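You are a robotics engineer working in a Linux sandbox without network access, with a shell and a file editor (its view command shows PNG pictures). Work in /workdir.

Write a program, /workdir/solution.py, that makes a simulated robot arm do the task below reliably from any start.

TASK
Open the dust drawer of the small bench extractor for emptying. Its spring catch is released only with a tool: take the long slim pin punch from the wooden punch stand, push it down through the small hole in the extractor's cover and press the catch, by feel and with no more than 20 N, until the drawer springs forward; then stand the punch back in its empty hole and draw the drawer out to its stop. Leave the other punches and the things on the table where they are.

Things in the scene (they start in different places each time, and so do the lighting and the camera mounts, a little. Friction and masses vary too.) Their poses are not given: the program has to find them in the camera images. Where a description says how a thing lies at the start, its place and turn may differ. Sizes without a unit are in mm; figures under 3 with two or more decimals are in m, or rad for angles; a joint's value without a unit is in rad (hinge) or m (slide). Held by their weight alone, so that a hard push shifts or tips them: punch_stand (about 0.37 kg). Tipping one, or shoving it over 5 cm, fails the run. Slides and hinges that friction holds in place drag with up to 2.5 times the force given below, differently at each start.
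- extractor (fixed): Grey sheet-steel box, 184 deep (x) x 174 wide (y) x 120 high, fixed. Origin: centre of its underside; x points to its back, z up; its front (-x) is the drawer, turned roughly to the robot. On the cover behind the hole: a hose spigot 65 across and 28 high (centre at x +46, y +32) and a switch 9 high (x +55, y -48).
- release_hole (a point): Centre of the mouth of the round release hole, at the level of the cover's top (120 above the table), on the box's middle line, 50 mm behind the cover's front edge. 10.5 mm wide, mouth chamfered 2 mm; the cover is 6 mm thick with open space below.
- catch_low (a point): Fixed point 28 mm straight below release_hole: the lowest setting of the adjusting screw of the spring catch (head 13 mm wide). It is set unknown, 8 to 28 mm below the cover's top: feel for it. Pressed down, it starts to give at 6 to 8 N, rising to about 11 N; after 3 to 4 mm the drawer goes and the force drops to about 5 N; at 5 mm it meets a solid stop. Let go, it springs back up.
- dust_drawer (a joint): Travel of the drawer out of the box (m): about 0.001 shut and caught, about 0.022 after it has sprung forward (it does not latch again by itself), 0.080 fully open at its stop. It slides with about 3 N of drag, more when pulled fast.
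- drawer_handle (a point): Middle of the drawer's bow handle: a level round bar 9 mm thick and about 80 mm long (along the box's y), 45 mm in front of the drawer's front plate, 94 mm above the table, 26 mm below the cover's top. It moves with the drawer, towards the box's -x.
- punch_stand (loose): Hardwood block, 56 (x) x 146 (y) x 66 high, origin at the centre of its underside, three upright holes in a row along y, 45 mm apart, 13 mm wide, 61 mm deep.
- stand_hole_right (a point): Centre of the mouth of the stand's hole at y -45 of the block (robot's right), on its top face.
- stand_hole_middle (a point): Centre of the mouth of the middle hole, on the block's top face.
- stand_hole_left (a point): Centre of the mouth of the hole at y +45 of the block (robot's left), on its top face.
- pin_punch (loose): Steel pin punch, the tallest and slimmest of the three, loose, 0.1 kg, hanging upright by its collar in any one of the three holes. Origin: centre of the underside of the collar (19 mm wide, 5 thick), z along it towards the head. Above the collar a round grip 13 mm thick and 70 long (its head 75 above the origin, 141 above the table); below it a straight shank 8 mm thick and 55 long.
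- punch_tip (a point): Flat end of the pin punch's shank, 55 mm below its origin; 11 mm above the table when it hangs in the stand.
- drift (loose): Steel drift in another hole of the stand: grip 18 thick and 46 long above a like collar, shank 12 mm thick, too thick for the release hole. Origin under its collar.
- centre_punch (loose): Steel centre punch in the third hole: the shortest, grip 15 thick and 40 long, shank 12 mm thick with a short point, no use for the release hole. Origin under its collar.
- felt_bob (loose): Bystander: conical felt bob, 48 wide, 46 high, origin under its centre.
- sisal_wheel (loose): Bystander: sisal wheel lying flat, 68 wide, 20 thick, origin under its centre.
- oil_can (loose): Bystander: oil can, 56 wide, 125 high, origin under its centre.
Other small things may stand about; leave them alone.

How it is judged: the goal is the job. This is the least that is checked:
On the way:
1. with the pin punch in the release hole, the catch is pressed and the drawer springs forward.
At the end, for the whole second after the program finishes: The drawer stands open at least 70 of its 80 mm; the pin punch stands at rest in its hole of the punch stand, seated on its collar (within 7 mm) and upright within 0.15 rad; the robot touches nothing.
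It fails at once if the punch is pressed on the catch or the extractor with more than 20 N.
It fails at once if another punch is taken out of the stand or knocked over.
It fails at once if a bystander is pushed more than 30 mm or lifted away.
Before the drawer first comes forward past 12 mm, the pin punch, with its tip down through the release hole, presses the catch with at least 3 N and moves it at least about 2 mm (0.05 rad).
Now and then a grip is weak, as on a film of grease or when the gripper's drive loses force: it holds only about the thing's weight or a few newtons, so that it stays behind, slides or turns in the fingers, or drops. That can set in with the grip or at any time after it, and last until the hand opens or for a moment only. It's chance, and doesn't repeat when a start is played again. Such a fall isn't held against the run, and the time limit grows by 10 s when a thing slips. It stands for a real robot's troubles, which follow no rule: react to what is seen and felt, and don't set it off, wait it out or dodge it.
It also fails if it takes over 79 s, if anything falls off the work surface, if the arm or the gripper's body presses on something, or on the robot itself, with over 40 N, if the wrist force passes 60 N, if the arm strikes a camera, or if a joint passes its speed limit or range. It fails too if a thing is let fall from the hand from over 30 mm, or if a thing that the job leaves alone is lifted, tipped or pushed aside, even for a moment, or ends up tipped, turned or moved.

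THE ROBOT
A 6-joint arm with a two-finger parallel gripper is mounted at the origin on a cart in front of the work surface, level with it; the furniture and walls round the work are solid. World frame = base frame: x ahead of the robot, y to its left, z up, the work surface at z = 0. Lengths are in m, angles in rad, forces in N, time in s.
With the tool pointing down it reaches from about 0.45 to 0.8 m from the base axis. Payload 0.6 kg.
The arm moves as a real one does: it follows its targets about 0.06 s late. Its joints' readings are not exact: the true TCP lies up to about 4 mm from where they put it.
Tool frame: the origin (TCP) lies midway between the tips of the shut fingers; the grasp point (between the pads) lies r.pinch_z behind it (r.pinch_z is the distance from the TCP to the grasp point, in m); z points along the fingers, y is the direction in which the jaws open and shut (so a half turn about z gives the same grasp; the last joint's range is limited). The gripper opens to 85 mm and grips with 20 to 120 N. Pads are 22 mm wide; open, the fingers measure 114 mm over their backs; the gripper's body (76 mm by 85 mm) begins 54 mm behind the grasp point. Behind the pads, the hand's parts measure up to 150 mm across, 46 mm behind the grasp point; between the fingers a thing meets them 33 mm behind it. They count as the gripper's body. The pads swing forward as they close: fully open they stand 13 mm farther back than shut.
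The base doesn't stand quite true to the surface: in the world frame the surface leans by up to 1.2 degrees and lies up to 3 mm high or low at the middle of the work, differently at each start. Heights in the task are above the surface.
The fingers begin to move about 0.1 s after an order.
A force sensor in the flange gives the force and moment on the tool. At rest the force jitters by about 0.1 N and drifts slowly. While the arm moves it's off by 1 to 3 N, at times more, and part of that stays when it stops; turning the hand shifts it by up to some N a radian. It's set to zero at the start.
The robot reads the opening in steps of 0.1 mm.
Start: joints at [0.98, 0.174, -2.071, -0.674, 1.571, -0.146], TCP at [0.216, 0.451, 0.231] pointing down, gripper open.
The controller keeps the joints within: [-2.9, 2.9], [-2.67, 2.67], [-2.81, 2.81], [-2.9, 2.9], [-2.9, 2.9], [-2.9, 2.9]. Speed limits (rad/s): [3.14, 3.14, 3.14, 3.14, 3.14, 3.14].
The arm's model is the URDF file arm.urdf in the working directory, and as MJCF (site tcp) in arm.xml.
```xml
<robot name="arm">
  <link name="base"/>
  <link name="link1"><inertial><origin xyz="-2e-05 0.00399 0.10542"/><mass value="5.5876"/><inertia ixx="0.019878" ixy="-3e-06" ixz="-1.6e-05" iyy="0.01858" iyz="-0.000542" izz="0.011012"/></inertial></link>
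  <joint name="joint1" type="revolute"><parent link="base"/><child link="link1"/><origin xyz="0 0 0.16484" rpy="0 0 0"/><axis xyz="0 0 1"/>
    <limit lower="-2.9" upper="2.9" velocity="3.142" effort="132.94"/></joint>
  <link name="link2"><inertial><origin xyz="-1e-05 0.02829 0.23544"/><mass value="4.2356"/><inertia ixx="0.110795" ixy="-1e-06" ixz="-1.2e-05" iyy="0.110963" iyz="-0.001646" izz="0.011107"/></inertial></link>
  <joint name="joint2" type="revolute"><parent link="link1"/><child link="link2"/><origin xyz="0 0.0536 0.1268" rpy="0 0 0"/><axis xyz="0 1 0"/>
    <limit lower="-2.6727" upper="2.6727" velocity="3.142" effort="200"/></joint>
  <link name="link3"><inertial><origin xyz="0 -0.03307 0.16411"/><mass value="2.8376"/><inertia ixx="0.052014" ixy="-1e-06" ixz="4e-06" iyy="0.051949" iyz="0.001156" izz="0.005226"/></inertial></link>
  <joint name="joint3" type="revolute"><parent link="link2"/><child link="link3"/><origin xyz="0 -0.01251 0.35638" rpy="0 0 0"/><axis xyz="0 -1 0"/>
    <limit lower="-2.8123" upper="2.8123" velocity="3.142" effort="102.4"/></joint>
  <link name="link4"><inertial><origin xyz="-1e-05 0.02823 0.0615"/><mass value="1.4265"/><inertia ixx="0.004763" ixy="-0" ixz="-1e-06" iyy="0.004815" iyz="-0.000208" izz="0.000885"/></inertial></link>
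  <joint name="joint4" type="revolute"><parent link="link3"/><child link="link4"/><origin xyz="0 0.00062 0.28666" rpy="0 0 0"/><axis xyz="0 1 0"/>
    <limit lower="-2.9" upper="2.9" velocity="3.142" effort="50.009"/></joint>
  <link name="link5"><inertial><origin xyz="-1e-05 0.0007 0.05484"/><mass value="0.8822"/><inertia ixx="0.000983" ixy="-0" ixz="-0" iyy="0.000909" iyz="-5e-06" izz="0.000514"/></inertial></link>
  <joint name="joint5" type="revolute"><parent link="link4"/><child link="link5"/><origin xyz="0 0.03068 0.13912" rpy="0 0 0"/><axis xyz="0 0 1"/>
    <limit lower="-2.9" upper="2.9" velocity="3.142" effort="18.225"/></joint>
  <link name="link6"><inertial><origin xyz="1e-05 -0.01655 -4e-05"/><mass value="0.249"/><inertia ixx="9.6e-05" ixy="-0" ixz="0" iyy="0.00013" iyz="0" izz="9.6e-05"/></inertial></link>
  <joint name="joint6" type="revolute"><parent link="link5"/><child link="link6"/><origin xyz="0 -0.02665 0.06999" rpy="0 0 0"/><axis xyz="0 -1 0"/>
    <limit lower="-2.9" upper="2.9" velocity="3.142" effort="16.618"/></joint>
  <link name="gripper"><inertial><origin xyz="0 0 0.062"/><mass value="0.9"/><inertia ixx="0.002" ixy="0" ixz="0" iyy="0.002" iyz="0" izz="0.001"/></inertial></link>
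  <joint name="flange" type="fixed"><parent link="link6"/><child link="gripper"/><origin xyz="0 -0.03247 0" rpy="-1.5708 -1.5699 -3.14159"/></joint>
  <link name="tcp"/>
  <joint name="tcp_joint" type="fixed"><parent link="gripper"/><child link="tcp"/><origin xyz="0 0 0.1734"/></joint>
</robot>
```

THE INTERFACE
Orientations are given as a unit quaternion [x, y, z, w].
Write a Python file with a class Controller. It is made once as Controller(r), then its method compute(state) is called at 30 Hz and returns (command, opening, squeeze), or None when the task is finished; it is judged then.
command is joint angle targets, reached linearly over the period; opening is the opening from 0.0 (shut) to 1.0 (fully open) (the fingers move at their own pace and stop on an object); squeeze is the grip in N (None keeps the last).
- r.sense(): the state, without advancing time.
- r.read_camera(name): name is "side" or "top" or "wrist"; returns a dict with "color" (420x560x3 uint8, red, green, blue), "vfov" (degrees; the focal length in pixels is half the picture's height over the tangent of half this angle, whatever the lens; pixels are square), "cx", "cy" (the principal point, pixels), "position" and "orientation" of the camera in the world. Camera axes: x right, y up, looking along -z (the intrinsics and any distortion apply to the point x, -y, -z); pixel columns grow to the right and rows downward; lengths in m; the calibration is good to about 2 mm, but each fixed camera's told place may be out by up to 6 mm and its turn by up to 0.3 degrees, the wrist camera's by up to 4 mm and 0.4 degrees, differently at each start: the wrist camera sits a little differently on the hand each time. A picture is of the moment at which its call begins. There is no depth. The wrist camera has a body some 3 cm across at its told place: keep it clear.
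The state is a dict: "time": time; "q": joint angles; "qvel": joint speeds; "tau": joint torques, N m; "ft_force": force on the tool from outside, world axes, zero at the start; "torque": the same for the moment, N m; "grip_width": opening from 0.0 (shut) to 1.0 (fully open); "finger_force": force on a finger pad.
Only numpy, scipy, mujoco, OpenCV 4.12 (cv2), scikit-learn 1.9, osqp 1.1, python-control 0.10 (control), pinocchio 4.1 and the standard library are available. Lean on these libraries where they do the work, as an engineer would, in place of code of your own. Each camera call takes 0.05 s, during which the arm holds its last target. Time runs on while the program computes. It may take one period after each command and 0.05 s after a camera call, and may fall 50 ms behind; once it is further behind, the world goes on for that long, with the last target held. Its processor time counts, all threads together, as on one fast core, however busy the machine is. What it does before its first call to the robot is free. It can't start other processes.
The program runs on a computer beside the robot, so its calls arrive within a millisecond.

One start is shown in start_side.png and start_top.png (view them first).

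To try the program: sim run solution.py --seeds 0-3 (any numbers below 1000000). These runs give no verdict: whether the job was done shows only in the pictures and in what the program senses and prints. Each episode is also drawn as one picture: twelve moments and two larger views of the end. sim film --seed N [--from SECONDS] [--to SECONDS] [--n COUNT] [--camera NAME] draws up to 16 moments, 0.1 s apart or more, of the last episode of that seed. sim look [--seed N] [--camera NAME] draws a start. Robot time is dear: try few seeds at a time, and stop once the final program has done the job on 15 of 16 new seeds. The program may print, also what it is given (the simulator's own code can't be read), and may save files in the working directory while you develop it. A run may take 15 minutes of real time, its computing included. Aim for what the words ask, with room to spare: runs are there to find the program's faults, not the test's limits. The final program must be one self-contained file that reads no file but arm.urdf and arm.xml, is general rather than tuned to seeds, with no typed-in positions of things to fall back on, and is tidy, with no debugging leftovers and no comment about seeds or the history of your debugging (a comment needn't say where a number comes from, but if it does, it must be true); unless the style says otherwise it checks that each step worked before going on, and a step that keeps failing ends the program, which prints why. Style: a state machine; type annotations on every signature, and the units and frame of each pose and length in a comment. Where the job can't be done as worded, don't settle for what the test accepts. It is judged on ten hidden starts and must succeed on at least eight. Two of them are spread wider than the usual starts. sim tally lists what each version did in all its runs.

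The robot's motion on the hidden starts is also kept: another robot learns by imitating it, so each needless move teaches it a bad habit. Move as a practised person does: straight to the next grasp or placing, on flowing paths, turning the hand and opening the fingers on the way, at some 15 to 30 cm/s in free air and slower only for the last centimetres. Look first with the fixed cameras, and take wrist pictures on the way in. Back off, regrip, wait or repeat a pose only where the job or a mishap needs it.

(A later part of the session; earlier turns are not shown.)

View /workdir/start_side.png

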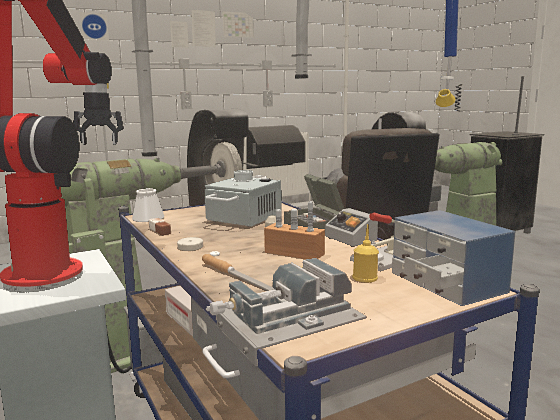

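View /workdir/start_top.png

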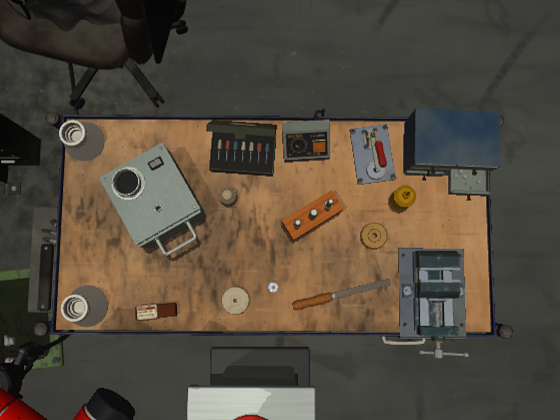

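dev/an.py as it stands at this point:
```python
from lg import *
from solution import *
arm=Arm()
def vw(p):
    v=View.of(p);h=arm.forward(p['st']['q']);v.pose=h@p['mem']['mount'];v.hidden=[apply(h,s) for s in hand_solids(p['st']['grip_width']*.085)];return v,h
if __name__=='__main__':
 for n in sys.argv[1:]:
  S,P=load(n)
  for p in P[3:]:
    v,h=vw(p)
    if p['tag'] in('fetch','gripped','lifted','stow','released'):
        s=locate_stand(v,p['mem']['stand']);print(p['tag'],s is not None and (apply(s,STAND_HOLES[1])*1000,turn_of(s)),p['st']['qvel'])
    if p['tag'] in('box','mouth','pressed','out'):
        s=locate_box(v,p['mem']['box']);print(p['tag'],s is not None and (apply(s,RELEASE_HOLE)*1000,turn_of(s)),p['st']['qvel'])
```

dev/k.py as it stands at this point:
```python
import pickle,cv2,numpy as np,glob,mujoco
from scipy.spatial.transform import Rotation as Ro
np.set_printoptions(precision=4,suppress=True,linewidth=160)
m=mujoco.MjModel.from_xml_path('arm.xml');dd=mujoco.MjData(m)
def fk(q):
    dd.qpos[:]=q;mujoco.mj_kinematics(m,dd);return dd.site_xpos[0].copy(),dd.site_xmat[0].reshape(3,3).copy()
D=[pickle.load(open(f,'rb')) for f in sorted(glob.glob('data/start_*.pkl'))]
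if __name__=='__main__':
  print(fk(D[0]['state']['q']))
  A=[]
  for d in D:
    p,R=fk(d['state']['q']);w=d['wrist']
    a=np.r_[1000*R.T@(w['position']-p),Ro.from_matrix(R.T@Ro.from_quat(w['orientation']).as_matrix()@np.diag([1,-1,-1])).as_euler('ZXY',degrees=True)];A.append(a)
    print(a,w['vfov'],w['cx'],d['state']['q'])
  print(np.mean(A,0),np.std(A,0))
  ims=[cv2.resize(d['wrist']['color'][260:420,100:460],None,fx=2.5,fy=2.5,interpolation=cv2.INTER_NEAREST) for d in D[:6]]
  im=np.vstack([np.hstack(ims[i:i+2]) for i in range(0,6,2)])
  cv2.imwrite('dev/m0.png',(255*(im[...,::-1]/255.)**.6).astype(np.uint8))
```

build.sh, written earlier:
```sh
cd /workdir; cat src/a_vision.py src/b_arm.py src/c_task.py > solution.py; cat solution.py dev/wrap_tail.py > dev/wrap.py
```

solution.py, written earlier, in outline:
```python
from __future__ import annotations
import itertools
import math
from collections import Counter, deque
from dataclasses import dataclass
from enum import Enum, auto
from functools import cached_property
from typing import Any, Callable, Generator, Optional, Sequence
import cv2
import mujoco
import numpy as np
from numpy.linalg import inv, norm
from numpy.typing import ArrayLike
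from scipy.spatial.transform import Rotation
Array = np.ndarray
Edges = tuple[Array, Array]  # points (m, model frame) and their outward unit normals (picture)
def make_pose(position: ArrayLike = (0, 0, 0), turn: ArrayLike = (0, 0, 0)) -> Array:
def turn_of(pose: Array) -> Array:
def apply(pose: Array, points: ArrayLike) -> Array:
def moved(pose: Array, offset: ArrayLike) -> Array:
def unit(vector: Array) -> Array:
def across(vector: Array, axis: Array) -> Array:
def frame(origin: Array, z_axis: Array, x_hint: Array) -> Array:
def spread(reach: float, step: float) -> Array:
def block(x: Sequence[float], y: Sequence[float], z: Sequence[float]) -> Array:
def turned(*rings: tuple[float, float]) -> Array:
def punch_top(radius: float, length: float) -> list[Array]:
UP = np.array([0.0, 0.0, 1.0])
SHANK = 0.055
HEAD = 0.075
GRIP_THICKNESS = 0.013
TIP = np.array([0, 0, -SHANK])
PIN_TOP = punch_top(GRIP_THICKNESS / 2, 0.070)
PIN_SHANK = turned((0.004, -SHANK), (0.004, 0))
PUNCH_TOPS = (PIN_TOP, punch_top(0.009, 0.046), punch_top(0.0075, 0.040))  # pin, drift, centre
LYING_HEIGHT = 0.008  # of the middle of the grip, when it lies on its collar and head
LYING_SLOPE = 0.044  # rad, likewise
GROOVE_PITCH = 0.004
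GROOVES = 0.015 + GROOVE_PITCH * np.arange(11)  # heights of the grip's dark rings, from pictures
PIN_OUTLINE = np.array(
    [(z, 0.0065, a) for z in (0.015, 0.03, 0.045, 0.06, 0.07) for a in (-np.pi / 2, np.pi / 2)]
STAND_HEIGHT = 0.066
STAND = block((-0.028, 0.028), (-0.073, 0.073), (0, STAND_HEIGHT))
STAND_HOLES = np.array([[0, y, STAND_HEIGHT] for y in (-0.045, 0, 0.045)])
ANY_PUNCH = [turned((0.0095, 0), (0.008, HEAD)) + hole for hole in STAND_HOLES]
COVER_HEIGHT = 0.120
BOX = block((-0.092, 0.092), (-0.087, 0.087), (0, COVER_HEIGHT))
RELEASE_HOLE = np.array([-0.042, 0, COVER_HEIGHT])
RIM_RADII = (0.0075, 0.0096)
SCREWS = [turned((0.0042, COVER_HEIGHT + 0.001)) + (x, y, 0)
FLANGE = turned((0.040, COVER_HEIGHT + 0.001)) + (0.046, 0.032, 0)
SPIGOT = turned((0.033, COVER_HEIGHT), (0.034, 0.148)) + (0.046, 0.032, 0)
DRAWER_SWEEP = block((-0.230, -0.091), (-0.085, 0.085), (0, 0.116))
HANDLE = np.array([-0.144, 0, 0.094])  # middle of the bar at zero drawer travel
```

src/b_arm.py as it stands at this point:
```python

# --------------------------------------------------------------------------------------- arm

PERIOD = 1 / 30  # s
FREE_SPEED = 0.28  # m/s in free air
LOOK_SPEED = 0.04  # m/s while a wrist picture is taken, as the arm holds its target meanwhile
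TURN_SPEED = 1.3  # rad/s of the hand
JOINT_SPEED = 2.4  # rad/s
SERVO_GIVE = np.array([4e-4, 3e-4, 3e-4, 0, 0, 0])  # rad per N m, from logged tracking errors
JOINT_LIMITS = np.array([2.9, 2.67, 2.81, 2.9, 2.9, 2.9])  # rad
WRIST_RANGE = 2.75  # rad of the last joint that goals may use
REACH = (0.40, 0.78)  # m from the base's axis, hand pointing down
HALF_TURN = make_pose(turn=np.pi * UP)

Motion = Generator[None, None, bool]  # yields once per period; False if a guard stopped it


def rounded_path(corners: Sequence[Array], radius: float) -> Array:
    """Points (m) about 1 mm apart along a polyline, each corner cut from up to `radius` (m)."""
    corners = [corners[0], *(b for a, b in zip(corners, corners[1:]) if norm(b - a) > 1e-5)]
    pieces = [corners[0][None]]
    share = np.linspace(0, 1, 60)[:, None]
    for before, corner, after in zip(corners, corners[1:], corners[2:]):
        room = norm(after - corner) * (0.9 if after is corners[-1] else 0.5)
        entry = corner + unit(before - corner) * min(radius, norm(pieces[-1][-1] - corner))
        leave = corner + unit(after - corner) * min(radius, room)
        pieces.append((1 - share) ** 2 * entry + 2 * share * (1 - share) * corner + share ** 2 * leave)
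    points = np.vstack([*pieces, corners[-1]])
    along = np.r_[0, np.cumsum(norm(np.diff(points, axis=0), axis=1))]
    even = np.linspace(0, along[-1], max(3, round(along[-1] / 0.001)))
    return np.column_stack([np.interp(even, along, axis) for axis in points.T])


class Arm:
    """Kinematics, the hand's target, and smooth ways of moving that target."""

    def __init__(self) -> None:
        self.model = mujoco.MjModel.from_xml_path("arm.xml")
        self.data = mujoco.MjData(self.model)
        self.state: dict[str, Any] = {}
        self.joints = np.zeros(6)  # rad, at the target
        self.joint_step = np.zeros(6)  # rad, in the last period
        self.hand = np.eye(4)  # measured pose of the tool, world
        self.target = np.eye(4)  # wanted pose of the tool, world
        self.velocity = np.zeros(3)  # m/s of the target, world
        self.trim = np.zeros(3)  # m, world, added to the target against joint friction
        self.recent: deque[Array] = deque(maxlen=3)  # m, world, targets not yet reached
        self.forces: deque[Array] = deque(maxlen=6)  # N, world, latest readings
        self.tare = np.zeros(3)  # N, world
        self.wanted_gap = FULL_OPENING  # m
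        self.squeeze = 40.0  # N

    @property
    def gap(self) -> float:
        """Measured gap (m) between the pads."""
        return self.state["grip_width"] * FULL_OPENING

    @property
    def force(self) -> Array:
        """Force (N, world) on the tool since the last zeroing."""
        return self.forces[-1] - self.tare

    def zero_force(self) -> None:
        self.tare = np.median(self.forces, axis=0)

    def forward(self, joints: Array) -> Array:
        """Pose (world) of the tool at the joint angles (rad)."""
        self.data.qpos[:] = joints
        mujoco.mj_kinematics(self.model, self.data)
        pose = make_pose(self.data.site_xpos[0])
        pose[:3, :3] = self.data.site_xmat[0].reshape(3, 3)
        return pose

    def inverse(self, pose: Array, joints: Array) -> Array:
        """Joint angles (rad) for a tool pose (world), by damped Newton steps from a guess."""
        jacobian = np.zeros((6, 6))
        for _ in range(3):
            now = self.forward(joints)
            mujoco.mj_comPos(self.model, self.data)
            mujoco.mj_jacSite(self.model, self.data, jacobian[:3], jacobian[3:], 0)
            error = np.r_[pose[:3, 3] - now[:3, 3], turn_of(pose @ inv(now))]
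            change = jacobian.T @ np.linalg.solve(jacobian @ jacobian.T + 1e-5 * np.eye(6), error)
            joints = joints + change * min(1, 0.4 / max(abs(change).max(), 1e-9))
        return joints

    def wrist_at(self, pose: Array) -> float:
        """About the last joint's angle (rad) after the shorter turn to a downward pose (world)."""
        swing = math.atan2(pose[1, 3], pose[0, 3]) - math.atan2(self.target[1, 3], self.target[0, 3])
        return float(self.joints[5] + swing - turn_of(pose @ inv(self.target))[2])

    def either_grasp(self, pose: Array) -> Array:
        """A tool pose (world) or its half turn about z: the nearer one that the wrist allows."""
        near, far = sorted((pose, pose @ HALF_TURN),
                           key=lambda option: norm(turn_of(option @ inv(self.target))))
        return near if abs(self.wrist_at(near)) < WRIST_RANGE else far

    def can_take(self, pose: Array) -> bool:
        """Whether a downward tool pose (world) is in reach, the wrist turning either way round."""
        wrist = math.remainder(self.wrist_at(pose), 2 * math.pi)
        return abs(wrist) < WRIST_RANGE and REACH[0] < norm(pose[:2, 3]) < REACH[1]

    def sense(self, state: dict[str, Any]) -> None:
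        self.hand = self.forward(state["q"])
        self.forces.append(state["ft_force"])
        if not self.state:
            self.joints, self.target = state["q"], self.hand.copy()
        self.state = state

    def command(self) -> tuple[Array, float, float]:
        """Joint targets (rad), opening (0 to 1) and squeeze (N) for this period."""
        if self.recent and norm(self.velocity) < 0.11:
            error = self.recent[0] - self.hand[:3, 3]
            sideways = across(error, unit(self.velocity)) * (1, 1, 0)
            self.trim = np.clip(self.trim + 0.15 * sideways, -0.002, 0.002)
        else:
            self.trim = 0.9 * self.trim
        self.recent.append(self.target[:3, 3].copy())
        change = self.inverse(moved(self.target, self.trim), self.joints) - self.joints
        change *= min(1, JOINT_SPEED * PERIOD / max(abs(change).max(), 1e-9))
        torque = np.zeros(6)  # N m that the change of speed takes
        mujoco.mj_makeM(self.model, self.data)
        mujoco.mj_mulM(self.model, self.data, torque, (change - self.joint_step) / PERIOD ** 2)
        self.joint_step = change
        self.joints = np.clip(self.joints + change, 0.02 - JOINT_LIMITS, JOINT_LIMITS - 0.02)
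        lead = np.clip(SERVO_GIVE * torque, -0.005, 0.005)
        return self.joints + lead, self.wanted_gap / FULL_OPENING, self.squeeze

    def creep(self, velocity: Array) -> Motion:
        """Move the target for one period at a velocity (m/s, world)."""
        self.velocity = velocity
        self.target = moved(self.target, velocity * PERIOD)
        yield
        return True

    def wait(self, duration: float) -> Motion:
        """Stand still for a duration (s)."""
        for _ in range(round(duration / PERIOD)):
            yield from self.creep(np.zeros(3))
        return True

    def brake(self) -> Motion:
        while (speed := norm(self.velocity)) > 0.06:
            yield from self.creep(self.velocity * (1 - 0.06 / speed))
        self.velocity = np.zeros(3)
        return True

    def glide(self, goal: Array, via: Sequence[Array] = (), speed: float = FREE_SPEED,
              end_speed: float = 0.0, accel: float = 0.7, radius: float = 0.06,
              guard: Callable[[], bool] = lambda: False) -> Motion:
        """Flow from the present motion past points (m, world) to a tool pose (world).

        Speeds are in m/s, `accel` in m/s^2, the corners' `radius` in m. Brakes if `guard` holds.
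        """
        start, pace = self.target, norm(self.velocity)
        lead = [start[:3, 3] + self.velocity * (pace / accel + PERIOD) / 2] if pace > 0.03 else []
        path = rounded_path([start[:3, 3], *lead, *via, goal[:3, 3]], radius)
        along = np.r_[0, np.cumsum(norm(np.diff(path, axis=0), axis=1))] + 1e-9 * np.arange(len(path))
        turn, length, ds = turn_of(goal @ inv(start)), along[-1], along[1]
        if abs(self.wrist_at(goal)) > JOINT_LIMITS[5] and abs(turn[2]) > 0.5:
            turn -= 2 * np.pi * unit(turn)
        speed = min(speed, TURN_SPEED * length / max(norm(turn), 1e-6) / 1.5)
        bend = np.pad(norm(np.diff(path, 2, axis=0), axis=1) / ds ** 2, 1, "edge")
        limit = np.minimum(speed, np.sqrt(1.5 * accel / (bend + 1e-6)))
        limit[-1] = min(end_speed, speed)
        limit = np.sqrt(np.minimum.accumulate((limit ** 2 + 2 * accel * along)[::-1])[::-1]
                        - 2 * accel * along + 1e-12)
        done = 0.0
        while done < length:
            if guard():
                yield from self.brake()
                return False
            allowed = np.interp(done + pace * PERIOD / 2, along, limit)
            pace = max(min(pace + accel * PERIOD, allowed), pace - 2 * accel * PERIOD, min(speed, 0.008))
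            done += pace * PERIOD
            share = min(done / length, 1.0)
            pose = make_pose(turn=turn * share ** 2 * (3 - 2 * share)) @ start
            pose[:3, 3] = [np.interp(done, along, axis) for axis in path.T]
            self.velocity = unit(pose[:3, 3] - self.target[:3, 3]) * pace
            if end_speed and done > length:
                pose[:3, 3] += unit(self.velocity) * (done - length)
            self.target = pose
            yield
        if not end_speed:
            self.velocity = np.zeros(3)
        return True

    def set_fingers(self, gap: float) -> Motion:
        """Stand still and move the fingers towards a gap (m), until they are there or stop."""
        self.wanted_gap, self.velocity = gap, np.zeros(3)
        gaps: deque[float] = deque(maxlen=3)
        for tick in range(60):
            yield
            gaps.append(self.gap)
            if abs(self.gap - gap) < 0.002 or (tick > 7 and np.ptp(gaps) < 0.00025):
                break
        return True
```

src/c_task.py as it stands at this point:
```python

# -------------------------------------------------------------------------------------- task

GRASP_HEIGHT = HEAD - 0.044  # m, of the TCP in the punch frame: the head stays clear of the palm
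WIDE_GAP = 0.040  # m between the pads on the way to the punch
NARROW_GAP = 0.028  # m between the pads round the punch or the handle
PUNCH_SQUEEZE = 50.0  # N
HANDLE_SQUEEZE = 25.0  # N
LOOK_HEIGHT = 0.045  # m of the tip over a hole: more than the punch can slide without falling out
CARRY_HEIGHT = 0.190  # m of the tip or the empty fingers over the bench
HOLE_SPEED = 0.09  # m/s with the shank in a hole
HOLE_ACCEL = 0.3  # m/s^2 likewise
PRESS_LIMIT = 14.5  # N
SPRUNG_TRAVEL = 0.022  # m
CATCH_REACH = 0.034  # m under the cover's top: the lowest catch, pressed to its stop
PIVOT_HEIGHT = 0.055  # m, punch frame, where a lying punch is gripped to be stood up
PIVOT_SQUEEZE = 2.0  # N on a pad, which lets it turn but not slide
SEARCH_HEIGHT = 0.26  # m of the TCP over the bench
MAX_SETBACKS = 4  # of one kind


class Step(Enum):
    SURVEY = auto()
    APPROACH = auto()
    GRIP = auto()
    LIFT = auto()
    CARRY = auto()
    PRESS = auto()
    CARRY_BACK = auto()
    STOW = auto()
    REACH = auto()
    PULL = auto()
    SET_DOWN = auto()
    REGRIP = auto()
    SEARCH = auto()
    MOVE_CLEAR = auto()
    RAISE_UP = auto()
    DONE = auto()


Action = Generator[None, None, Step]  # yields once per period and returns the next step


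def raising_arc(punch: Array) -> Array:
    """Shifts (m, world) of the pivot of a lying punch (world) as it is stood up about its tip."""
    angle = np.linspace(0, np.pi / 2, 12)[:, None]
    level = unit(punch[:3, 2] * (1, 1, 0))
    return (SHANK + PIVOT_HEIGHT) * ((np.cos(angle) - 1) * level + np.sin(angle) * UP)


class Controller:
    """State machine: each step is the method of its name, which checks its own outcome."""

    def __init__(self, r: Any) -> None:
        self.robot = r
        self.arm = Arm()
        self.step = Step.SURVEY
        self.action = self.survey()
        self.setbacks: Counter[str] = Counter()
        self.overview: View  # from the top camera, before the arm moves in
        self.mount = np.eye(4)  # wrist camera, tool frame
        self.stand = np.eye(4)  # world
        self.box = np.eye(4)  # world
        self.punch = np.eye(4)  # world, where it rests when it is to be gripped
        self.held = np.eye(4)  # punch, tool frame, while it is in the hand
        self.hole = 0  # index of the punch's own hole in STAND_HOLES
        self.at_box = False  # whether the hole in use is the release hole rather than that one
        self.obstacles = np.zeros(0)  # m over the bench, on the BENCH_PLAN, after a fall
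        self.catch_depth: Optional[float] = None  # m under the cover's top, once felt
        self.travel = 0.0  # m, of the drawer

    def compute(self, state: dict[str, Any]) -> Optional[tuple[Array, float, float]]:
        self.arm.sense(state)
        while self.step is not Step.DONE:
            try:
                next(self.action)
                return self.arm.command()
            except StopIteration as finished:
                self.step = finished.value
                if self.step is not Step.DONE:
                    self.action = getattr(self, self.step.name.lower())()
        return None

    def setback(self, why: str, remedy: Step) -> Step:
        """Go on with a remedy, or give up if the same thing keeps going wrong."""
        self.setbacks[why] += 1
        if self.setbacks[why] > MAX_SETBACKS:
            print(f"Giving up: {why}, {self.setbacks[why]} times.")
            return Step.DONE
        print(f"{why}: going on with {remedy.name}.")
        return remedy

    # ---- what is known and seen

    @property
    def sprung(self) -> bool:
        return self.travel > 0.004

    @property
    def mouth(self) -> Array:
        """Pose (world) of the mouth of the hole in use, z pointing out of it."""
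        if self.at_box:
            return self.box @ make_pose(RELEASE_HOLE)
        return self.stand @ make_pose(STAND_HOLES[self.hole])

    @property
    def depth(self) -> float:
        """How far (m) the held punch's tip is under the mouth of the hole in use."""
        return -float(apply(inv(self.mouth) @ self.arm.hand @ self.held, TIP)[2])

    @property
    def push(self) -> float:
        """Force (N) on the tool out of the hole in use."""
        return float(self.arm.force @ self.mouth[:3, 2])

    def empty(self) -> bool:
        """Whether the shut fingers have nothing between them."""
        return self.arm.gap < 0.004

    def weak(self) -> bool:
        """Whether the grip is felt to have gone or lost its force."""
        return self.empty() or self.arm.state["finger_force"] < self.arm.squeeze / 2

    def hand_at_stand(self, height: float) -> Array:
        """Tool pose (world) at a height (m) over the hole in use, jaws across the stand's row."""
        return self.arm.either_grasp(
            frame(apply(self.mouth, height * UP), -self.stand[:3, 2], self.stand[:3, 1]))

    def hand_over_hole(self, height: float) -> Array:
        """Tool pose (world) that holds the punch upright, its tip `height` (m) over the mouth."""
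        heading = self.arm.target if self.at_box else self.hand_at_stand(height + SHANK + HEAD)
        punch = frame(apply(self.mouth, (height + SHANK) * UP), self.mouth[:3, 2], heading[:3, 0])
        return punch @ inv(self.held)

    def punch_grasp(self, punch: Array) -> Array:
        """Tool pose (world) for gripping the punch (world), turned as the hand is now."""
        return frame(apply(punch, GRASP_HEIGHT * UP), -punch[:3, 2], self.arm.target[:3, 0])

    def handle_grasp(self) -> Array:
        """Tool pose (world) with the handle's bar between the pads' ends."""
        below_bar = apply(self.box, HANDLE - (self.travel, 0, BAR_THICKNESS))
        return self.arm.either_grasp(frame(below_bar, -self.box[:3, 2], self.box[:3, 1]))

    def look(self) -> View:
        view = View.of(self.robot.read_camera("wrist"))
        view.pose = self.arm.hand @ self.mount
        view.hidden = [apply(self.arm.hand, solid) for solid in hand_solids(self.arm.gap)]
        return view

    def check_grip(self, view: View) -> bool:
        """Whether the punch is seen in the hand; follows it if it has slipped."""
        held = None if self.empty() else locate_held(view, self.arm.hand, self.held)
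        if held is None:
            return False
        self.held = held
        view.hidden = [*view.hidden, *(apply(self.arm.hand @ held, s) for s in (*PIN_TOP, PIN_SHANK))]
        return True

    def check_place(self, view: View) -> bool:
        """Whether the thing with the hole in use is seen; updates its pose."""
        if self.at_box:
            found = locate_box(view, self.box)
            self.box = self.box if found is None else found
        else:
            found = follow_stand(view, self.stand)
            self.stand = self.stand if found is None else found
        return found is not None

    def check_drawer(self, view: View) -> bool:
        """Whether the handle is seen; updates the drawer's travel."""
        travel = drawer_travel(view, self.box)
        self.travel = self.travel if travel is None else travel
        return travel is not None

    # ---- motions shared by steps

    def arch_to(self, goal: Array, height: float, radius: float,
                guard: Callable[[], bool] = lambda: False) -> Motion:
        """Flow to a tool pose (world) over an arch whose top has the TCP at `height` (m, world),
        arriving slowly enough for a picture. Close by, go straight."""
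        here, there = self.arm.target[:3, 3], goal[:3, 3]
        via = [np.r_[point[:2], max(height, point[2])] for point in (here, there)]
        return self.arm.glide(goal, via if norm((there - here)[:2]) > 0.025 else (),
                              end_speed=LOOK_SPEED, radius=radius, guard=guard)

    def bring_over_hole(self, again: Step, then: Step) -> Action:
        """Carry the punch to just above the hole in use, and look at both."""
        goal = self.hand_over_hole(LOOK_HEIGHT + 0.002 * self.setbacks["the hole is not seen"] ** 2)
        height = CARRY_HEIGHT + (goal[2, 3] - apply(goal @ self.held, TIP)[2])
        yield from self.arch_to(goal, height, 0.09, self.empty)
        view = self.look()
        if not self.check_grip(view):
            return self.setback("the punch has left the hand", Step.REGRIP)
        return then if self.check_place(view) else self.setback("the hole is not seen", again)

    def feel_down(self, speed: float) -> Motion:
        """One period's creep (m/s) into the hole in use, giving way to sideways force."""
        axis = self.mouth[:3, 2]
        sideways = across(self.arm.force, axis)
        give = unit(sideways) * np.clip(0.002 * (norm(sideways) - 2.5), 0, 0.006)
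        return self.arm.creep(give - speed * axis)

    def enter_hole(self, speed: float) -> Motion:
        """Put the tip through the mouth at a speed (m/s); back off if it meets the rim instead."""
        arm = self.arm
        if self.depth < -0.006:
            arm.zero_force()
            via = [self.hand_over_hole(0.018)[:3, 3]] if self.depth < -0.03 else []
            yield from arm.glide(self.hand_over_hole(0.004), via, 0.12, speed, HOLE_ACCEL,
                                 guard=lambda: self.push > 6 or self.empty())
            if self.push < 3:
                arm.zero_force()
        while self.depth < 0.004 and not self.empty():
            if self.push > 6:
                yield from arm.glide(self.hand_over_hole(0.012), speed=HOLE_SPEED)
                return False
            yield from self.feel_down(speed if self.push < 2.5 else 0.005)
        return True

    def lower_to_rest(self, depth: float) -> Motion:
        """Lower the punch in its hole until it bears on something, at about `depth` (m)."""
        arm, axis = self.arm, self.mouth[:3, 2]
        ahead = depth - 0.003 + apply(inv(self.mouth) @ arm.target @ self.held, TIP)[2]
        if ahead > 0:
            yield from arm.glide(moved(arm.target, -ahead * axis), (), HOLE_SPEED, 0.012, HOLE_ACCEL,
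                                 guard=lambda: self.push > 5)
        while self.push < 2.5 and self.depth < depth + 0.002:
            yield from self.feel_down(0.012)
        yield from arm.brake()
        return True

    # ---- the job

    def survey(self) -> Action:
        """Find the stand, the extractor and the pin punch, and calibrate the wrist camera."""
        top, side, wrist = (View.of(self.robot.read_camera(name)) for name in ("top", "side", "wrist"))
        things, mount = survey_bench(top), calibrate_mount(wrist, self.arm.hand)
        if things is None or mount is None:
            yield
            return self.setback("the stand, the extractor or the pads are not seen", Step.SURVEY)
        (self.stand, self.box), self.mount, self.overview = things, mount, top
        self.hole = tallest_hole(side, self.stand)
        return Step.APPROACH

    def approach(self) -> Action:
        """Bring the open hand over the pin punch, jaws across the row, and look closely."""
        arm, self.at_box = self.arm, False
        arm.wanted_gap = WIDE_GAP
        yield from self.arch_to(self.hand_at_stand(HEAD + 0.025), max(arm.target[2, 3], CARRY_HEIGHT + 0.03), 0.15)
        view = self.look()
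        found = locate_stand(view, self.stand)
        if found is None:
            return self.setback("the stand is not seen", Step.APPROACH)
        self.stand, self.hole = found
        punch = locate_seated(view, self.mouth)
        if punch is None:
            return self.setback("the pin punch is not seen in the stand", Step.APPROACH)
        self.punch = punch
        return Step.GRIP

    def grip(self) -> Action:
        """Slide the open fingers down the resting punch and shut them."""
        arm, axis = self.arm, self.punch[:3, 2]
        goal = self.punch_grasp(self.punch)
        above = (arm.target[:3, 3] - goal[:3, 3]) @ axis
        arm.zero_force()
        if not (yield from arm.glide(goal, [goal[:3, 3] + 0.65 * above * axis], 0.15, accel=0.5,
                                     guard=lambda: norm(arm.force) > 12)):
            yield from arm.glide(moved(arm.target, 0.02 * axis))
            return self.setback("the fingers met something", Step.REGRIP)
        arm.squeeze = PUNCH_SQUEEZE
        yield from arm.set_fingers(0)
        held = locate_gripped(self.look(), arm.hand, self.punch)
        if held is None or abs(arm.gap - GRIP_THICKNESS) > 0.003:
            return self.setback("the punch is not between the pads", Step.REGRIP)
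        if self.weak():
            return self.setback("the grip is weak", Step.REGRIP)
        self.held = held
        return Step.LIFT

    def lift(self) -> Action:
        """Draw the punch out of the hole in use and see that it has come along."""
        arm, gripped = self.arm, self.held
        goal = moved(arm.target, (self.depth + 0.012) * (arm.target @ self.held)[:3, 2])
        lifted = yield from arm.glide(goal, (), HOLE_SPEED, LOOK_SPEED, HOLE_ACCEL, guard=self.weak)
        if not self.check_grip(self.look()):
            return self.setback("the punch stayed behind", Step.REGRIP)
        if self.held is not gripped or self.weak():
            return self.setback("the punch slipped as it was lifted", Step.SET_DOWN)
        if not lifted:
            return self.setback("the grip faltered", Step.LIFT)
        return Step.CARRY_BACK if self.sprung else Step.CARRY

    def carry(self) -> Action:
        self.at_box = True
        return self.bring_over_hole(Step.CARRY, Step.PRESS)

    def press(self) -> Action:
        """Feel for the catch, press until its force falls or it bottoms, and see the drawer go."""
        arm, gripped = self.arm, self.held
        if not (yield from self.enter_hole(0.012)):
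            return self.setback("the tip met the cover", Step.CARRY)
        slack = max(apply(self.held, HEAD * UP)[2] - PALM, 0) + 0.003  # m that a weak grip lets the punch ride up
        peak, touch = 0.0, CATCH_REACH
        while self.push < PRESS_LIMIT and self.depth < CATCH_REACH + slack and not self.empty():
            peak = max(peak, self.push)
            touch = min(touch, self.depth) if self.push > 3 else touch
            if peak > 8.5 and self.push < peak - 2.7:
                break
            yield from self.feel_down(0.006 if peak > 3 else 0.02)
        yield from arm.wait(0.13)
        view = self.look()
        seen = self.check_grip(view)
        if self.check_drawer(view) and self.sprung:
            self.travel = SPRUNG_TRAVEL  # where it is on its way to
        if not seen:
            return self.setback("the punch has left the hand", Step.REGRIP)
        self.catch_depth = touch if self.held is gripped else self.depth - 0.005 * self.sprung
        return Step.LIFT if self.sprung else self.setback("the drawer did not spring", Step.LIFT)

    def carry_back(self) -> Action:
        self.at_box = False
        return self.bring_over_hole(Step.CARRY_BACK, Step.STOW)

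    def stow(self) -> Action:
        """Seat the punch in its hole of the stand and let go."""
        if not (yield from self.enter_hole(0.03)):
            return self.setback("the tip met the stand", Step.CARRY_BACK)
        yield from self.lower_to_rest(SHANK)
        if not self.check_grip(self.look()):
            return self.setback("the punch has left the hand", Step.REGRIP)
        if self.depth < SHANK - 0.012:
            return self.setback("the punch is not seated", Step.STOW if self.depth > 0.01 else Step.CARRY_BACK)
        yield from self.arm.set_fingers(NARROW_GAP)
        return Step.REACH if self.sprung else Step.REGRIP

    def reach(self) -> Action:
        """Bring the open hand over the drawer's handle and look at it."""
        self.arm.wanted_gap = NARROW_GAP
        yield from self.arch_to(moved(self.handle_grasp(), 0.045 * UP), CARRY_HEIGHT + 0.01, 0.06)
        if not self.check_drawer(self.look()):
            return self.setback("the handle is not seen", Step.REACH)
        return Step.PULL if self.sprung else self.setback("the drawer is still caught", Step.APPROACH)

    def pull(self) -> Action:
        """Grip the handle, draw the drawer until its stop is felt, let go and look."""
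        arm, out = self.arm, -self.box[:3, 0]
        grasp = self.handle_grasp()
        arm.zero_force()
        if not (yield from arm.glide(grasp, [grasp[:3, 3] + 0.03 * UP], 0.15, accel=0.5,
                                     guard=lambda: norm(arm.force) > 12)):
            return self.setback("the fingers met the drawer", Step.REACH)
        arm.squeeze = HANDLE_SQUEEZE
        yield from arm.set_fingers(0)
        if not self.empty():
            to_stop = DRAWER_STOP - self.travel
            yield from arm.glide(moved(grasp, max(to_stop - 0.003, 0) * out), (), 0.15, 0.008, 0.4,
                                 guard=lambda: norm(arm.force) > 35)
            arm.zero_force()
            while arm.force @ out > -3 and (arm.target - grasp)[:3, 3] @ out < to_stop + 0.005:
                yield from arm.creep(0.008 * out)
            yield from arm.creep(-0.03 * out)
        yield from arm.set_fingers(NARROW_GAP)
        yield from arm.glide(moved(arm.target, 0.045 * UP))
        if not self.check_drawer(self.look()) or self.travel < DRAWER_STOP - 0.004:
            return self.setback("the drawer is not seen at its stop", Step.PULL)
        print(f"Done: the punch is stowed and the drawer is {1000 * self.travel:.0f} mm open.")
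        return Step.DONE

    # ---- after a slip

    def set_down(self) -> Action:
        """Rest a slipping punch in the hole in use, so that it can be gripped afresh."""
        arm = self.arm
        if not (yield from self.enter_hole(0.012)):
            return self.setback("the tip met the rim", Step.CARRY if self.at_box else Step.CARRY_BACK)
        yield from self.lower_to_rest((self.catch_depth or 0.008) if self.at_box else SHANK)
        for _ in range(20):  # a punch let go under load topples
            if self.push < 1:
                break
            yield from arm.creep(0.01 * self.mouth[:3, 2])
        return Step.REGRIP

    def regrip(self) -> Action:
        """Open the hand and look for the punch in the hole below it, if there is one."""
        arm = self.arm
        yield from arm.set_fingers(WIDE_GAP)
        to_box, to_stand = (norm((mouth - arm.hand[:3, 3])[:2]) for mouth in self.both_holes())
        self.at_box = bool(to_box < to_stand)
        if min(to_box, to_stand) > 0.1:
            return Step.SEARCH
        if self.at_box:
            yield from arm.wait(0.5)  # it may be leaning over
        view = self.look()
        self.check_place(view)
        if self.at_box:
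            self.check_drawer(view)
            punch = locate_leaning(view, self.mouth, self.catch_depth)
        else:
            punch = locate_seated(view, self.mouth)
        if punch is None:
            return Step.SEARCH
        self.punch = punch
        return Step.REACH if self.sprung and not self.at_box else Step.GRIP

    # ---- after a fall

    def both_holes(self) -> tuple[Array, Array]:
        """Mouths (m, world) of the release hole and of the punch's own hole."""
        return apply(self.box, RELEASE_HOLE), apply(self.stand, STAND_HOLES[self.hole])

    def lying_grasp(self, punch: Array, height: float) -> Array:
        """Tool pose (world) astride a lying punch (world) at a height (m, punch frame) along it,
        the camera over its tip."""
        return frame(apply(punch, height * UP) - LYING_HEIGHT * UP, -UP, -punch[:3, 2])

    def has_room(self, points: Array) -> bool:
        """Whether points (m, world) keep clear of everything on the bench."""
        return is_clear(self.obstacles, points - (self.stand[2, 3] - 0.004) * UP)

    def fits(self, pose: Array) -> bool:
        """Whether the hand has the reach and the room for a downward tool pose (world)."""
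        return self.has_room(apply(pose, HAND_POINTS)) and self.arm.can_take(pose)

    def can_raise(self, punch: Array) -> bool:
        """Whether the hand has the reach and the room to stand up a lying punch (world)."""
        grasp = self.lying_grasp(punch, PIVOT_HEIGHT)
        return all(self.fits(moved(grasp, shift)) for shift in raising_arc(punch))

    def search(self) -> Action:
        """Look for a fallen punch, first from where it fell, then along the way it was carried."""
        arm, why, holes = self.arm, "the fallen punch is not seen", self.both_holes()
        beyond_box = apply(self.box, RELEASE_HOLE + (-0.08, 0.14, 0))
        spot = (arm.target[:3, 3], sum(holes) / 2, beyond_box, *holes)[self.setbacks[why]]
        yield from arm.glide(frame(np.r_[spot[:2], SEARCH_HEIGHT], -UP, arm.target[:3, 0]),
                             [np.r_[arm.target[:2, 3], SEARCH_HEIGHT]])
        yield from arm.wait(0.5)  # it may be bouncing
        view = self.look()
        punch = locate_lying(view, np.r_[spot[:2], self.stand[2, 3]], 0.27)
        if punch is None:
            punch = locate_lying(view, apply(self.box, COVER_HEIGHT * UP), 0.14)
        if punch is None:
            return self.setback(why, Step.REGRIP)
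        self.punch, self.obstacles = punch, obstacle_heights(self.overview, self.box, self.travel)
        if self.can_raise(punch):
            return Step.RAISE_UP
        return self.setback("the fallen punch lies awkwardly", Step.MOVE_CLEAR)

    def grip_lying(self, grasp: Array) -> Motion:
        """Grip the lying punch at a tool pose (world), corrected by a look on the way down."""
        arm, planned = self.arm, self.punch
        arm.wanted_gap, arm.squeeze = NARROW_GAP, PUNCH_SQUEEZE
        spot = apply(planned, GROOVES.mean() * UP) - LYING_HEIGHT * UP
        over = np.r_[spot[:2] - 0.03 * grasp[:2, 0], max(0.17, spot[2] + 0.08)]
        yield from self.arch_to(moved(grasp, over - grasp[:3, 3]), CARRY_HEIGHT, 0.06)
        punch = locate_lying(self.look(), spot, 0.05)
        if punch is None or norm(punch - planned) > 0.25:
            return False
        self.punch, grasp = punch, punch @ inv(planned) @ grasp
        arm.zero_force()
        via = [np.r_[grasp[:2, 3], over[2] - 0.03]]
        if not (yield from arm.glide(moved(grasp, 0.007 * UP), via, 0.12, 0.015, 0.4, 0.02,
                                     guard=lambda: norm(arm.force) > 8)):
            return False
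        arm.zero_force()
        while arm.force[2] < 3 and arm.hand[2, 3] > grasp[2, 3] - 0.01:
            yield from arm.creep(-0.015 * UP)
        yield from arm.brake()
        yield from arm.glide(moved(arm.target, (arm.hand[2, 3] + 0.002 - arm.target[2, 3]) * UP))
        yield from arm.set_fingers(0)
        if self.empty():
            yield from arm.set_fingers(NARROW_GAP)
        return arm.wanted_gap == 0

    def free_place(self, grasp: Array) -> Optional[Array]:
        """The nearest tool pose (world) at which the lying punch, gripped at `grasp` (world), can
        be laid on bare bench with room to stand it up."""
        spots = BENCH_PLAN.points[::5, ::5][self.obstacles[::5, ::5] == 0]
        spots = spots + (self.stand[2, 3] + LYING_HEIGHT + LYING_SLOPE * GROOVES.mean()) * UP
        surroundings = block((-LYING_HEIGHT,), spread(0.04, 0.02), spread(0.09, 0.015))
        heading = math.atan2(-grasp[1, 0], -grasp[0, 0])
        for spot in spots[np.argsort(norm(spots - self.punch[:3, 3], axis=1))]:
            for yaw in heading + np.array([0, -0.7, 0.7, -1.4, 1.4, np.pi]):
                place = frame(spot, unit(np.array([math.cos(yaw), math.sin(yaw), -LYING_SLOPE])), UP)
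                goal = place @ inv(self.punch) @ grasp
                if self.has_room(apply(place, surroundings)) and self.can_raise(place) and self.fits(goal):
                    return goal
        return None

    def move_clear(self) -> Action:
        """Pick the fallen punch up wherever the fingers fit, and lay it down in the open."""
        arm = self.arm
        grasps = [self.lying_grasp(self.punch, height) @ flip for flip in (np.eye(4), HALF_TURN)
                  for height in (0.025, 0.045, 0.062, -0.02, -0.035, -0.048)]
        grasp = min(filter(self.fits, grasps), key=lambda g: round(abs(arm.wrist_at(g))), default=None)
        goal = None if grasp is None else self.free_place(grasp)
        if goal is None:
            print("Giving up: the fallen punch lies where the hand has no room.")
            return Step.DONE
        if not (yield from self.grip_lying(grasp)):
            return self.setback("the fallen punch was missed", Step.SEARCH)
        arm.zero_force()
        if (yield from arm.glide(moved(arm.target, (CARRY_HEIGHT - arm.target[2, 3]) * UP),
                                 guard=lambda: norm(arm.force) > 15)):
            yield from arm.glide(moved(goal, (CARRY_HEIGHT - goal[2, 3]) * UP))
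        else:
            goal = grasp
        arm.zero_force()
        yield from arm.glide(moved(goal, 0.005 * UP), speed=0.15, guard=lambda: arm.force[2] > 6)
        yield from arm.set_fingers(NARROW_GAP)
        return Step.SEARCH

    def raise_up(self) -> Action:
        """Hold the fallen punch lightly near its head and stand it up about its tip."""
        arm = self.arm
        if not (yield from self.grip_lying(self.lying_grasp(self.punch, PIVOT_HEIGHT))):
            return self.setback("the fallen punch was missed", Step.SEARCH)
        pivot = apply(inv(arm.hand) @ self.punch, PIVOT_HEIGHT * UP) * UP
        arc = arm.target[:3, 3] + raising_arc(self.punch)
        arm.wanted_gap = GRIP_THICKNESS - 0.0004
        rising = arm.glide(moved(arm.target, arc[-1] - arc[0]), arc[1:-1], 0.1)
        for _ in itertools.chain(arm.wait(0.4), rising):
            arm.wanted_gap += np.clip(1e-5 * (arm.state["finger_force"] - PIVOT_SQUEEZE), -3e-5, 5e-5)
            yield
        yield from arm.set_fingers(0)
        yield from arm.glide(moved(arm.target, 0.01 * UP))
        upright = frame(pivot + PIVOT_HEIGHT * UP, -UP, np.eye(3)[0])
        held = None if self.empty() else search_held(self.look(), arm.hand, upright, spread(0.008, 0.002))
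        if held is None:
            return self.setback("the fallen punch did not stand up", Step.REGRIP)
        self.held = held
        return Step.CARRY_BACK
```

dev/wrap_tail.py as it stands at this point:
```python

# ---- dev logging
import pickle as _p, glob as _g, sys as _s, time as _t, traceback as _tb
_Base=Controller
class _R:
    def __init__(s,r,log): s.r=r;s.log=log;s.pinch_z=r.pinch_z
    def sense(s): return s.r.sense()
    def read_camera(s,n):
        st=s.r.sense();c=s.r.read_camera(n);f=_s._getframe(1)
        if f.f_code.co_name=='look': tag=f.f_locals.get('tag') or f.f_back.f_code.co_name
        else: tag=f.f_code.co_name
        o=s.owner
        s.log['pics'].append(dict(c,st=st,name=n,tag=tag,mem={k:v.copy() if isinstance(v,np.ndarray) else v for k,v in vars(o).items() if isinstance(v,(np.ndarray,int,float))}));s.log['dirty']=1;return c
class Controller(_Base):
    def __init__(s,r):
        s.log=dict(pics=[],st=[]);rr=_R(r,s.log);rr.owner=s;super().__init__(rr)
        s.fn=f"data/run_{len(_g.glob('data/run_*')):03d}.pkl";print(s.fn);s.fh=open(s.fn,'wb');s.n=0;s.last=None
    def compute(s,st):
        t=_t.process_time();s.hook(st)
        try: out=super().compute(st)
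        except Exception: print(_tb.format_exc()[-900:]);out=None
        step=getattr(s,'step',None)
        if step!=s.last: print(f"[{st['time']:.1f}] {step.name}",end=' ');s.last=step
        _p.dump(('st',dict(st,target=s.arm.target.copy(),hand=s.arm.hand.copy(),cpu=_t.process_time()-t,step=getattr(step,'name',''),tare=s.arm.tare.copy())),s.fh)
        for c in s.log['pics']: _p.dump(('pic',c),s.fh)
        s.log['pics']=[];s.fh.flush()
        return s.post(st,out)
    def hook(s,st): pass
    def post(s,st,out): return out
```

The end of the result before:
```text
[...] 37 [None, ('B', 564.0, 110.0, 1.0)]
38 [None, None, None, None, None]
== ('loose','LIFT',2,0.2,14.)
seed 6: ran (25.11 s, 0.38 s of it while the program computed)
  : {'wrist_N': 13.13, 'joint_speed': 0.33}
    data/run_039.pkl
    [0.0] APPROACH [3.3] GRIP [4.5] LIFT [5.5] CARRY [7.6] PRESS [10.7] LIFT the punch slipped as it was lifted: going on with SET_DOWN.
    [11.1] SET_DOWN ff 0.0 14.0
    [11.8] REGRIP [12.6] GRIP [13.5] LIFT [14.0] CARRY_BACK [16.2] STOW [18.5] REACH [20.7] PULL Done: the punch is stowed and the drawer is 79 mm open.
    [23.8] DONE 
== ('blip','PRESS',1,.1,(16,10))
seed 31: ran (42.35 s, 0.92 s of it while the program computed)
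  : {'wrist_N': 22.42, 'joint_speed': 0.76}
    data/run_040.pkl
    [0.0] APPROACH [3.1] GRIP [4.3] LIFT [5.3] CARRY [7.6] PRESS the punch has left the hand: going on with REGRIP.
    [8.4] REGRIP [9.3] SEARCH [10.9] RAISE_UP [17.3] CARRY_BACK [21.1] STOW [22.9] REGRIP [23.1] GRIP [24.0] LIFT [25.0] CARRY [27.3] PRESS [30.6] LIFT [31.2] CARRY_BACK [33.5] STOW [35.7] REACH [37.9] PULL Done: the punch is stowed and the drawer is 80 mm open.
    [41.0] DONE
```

```bash
cd /workdir; python - <<'E'
s=open('src/b_arm.py').read()
s=s.replace('''        return near if abs(self.wrist_at(near)) < WRIST_RANGE else far
''','''        slack = 0.12 if norm(turn_of(near @ inv(self.target))) < 0.25 else 0  # rad, once turned
        return near if abs(self.wrist_at(near)) < WRIST_RANGE + slack else far
''').replace("WRIST_RANGE = 2.75","WRIST_RANGE = 2.72")
open('src/b_arm.py','w').write(s)
s=open('src/c_task.py').read()
s=s.replace('''        """Whether the punch is seen in the hand; follows it if it has slipped."""
        held = None if self.empty() else locate_held(view, self.arm.hand, self.held)
        if held is None:
            return False
''','''        """Whether the punch is seen or felt in the hand; follows it if it has slipped."""
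        held = None if self.empty() else locate_held(view, self.arm.hand, self.held)
        if held is None:
            return not self.weak()
''')
s=s.replace("if held is None or abs(arm.gap - GRIP_THICKNESS) > 0.003:","if held is None or not -0.003 < arm.gap - GRIP_THICKNESS < 0:")
s=s.replace('''    # ---- what is known and seen
''','''    def step_back(self, why: str) -> float:
        """How much farther (m) to look from, after the looks that have failed for a reason."""
        return 0.015 * self.setbacks[why]

    # ---- what is known and seen
''')
s=s.replace('''        goal = self.hand_over_hole(LOOK_HEIGHT + 0.002 * self.setbacks["the hole is not seen"] ** 2)
''','''        unseen = "the hole is not seen"
        goal = self.hand_over_hole(LOOK_HEIGHT + self.step_back(unseen))
''').replace('self.setback("the hole is not seen", again)','self.setback(unseen, again)')
a=s.index("        arm, self.at_box = self.arm, False");b=s.index("        self.punch = punch\n        return Step.GRIP")
s=s[:a]+'''        unseen = "the pin punch is not seen in the stand"
        self.at_box, self.arm.wanted_gap = False, WIDE_GAP
        yield from self.arch_to(self.hand_at_stand(HEAD + 0.025 + self.step_back(unseen)),
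                                CARRY_HEIGHT + 0.035, 0.15)
        view = self.look()
        found = locate_stand(view, self.stand)
        if found is None:
            return self.setback(unseen, Step.APPROACH)
        self.stand, self.hole = found
        punch = locate_seated(view, self.mouth)
        if punch is None:
            return self.setback(unseen, Step.APPROACH)
'''+s[b:]
s=s.replace('''        yield from self.arch_to(moved(self.handle_grasp(), 0.045 * UP), CARRY_HEIGHT + 0.01, 0.06)
        if not self.check_drawer(self.look()):
            return self.setback("the handle is not seen", Step.REACH)
''','''        unseen = "the handle is not seen"
        goal = moved(self.handle_grasp(), (0.045 + self.step_back(unseen)) * UP)
        yield from self.arch_to(goal, CARRY_HEIGHT + 0.01, 0.06)
        if not self.check_drawer(self.look()):
            return self.setback(unseen, Step.REACH)
''')
open('src/c_task.py','w').write(s)
E
sh dev/build.sh; cat > dev/reg.py <<'E'
from an import *
from k import D
import solution,glob
# fixed-camera and calibration regression on every recorded start
N=len(glob.glob('data/run_*'));bad=0
sup=[];_f=solution.fit_pose
def fp(*a,**k):
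    r=_f(*a,**k);sup.append(r[1]);return r
solution.fit_pose=fp
for d in D:
    sup.clear();t=survey_bench(View.of(d['top']));m=calibrate_mount(View.of(d['wrist']),arm.forward(d['state']['q']));print(np.round(sup,2),end=' ')
print()
for n in range(2,N):
    S,P=load(n);mount=calibrate_mount(View.of(P[2]),arm.forward(P[2]['st']['q']))
    for p in P[3:]: p['mem']['mount']=mount
    sup.clear();st,b=survey_bench(View.of(P[0]));g=tallest_hole(View.of(P[1]),st);v,h=vw(P[3]);s,k=locate_stand(v,st)
    sc={o:edge_score(v,Cue(v.grey,.4,lambda p:outline(v,p,punches_in(o))),s,1.5) for o in itertools.permutations(range(3))}
    mg=max(sc.values())-max(x for o,x in sc.items() if o.index(0)!=k)
    seats=[(outline_scores(v,o)+.3*groove_scores(v,o)).max() for o in [variations(s@make_pose(hh),0,x=spread(.0025,.0005),y=spread(.0025,.0005)) for hh in STAND_HOLES]]
    o=''
    for p in P:
        if p['tag']=='bring_over_hole' and p['mem']['at_box'] and p['st']['grip_width']>.1:
            v,h=vw(p);v.hidden+=[apply(h@p['mem']['held'],x) for x in (*PIN_TOP,PIN_SHANK)];bb=locate_box(v,b);o=(apply(bb,RELEASE_HOLE)-apply(b,RELEASE_HOLE))*1000;o=o.round(1);break
    print(n,g,k,round(mg,2),np.round(seats,2),np.round(sup,2),((s-st)[:3,3]*1000).round(1),o)
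E
python dev/reg.py
```

```text
[1.   1.   0.99] [1.   0.92 0.98] [1.   1.   0.99] [0.76 1.   0.98] [1.   0.96 0.95] [1.   1.   0.96] [0.66 0.99 0.96] [0.81 0.95 0.98] [1.   1.   0.99] [1.   1.   0.96] [1.   0.71 0.98] [0.94 1.   0.98] [0.84 1.   0.99] [1.   0.92 0.97] [1.   1.   0.99] [1.   0.87 0.98] [1.   1.   0.99] [0.94 0.99 0.98] [0.9  1.   0.99] [1.   0.97 0.99] [0.94 0.99 0.98] [1.   0.98 0.98] [1.   1.   0.98] [1.   0.99 0.98] 
2 1 1 0.17 [0.66 1.04 0.89] [0.76 1.   0.59 1.   0.99 0.75] [-2.6  1.1 -4.3] [-7.3 -2.4  2.6]
3 2 2 0.1 [0.57 0.92 0.93] [1.   1.   0.79 1.   0.96 0.93] [ 1.7  6.8 -5.2] [-1.3  5.7 -0.6]
4 0 0 0.07 [1.02 0.71 0.98] [0.81 0.95 0.76 1.   0.97 0.85] [-0.8  2.5 -2.1] [-4.1 -2.2  6.9]
5 0 0 0.12 [1.03 0.93 0.88] [0.66 0.99 0.96 1.   0.97 0.84] [-0.8  4.2 -0.5] [-1.1  2.1  1.8]
6 2 2 0.11 [0.79 0.84 1.  ] [1.   1.   1.   1.   0.96 0.82] [ 1.1  1.7 -2.4] [-0.7  1.8  3.3]
7 1 1 0.22 [0.52 1.01 0.84] [1.   0.96 0.99 1.   0.97 0.83] [ 7.6 -1.4  2.5] [ 4.8  1.6 -0.1]
8 1 1 0.18 [0.57 1.01 0.73] [1.   1.   1.   1.   0.98 0.81] [ 2.1  3.1 -2.1] [ 0.7  3.5 -2.5]
9 2 0 0.12 [1.1  0.8  0.71] [1.   1.   1.   1.   0.98 0.7 ] [-6.2 -0.6 -1.7] [-6.3  2.  -4.3]
10 2 2 0.13 [0.69 0.76 1.  ] [1.   0.71 1.   1.   0.98 0.81] [-0.8 -0.8  1. ] [-1.6 -1.2  1.9]
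11 1 1 0.21 [0.49 1.02 0.73] [0.94 1.   0.74 1.   0.98 0.98] [10.5  3.3 -4.5] [ 8.8  4.3 -6.2]
12 1 1 0.18 [0.63 1.02 0.69] [0.84 1.   1.   0.96 0.96 0.86] [ 0.7 -3.7 -1.1] [-3.2 -1.8 -1.8]
13 0 0 0.04 [1.03 0.67 0.86] [1.   0.92 1.   1.   0.96 0.85] [-3.8  0.8 -0.5] [-5.9 -0.5  0.2]
14 2 2 0.15 [0.75 0.69 1.03] [1.   1.   0.98 1.   0.98 0.81] [ 2.  -4.9 -1.6] [ 1.9 -3.9 -2.1]
15 0 0 0.02 [0.99 0.81 0.98] [1.   0.87 1.   1.   0.95 0.83] [ 3.  -2.8 -5.8] [-0.1 -4.3  1.7]
16 2 2 0.1 [0.5  0.85 1.  ] [0.94 0.99 1.   1.   0.91 0.81] [2.8 6.6 0.5] [ 3.1  6.3 -0.5]
17 2 0 0.1 [1.07 0.87 0.77] [1.   1.   1.   1.   0.97 0.83] [ 7.5 -1.4 -1.3] [ 3.4 -3.   5.6]
18 1 1 0.18 [0.45 1.   0.73] [0.9  1.   1.   1.   0.97 0.86] [-0.6 -3.7 -0.4] [-3.6 -3.4  3.2]
19 1 1 0.19 [0.58 1.01 0.61] [1.   0.97 0.82 0.99 0.98 0.77] [-2.2 -4.8 -4.5] [-4.4 -5.2  2.9]
20 0 0 0.14 [1.01 0.79 0.77] [0.94 0.99 0.48 1.   0.97 0.93] [3.9 8.7 0.5] [ 1.1  6.9 -2. ]
21 2 2 0.14 [0.87 0.84 1.02] [1.   0.98 0.86 1.   0.99 0.86] [-4.6 -3.3  0.3] [-6.  -5.1 -2.9]
22 0 0 0.09 [1.01 0.74 1.  ] [1.   1.   1.   1.   0.98 0.75] [ 3.   3.5 -1.8] [ 0.9  4.1 -3.6]
23 2 2 0.17 [0.67 0.85 1.  ] [1.   0.99 0.88 1.   0.98 0.91] [0.2 4.8 2.1] [-3.4  5.3 -1.7]
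24 2 2 0.09 [0.72 0.87 1.04] [1.   0.99 1.   1.   0.96] [ 7.3 -6.5 -3.3] 
25 0 0 0.09 [1.01 0.74 1.  ] [1.   1.   1.   1.   0.98 0.76] [ 3.   3.5 -1.8] [ 0.9  4.1 -3.7]
26 2 2 0.09 [0.72 0.87 1.04] [1.   0.99 1.   1.   0.96] [ 7.3 -6.5 -3.3] 
Traceback (most recent call last):
  File "/workdir/dev/reg.py", line 23, in <module>
    v,h=vw(p);v.hidden+=[apply(h@p['mem']['held'],x) for x in (*PIN_TOP,PIN_SHANK)];bb=locate_box(v,b);o=(apply(bb,RELEASE_HOLE)-apply(b,RELEASE_HOLE))*1000;o=o.round(1);break
                                                                                                          ~~~~~^^^^^^^^^^^^^^^^^
  File "/workdir/solution.py", line 49, in apply
    return np.asarray(points) @ pose[:3, :3].T + pose[:3, 3]
                                ~~~~^^^^^^^^
TypeError: 'NoneType' object is not subscriptable
```

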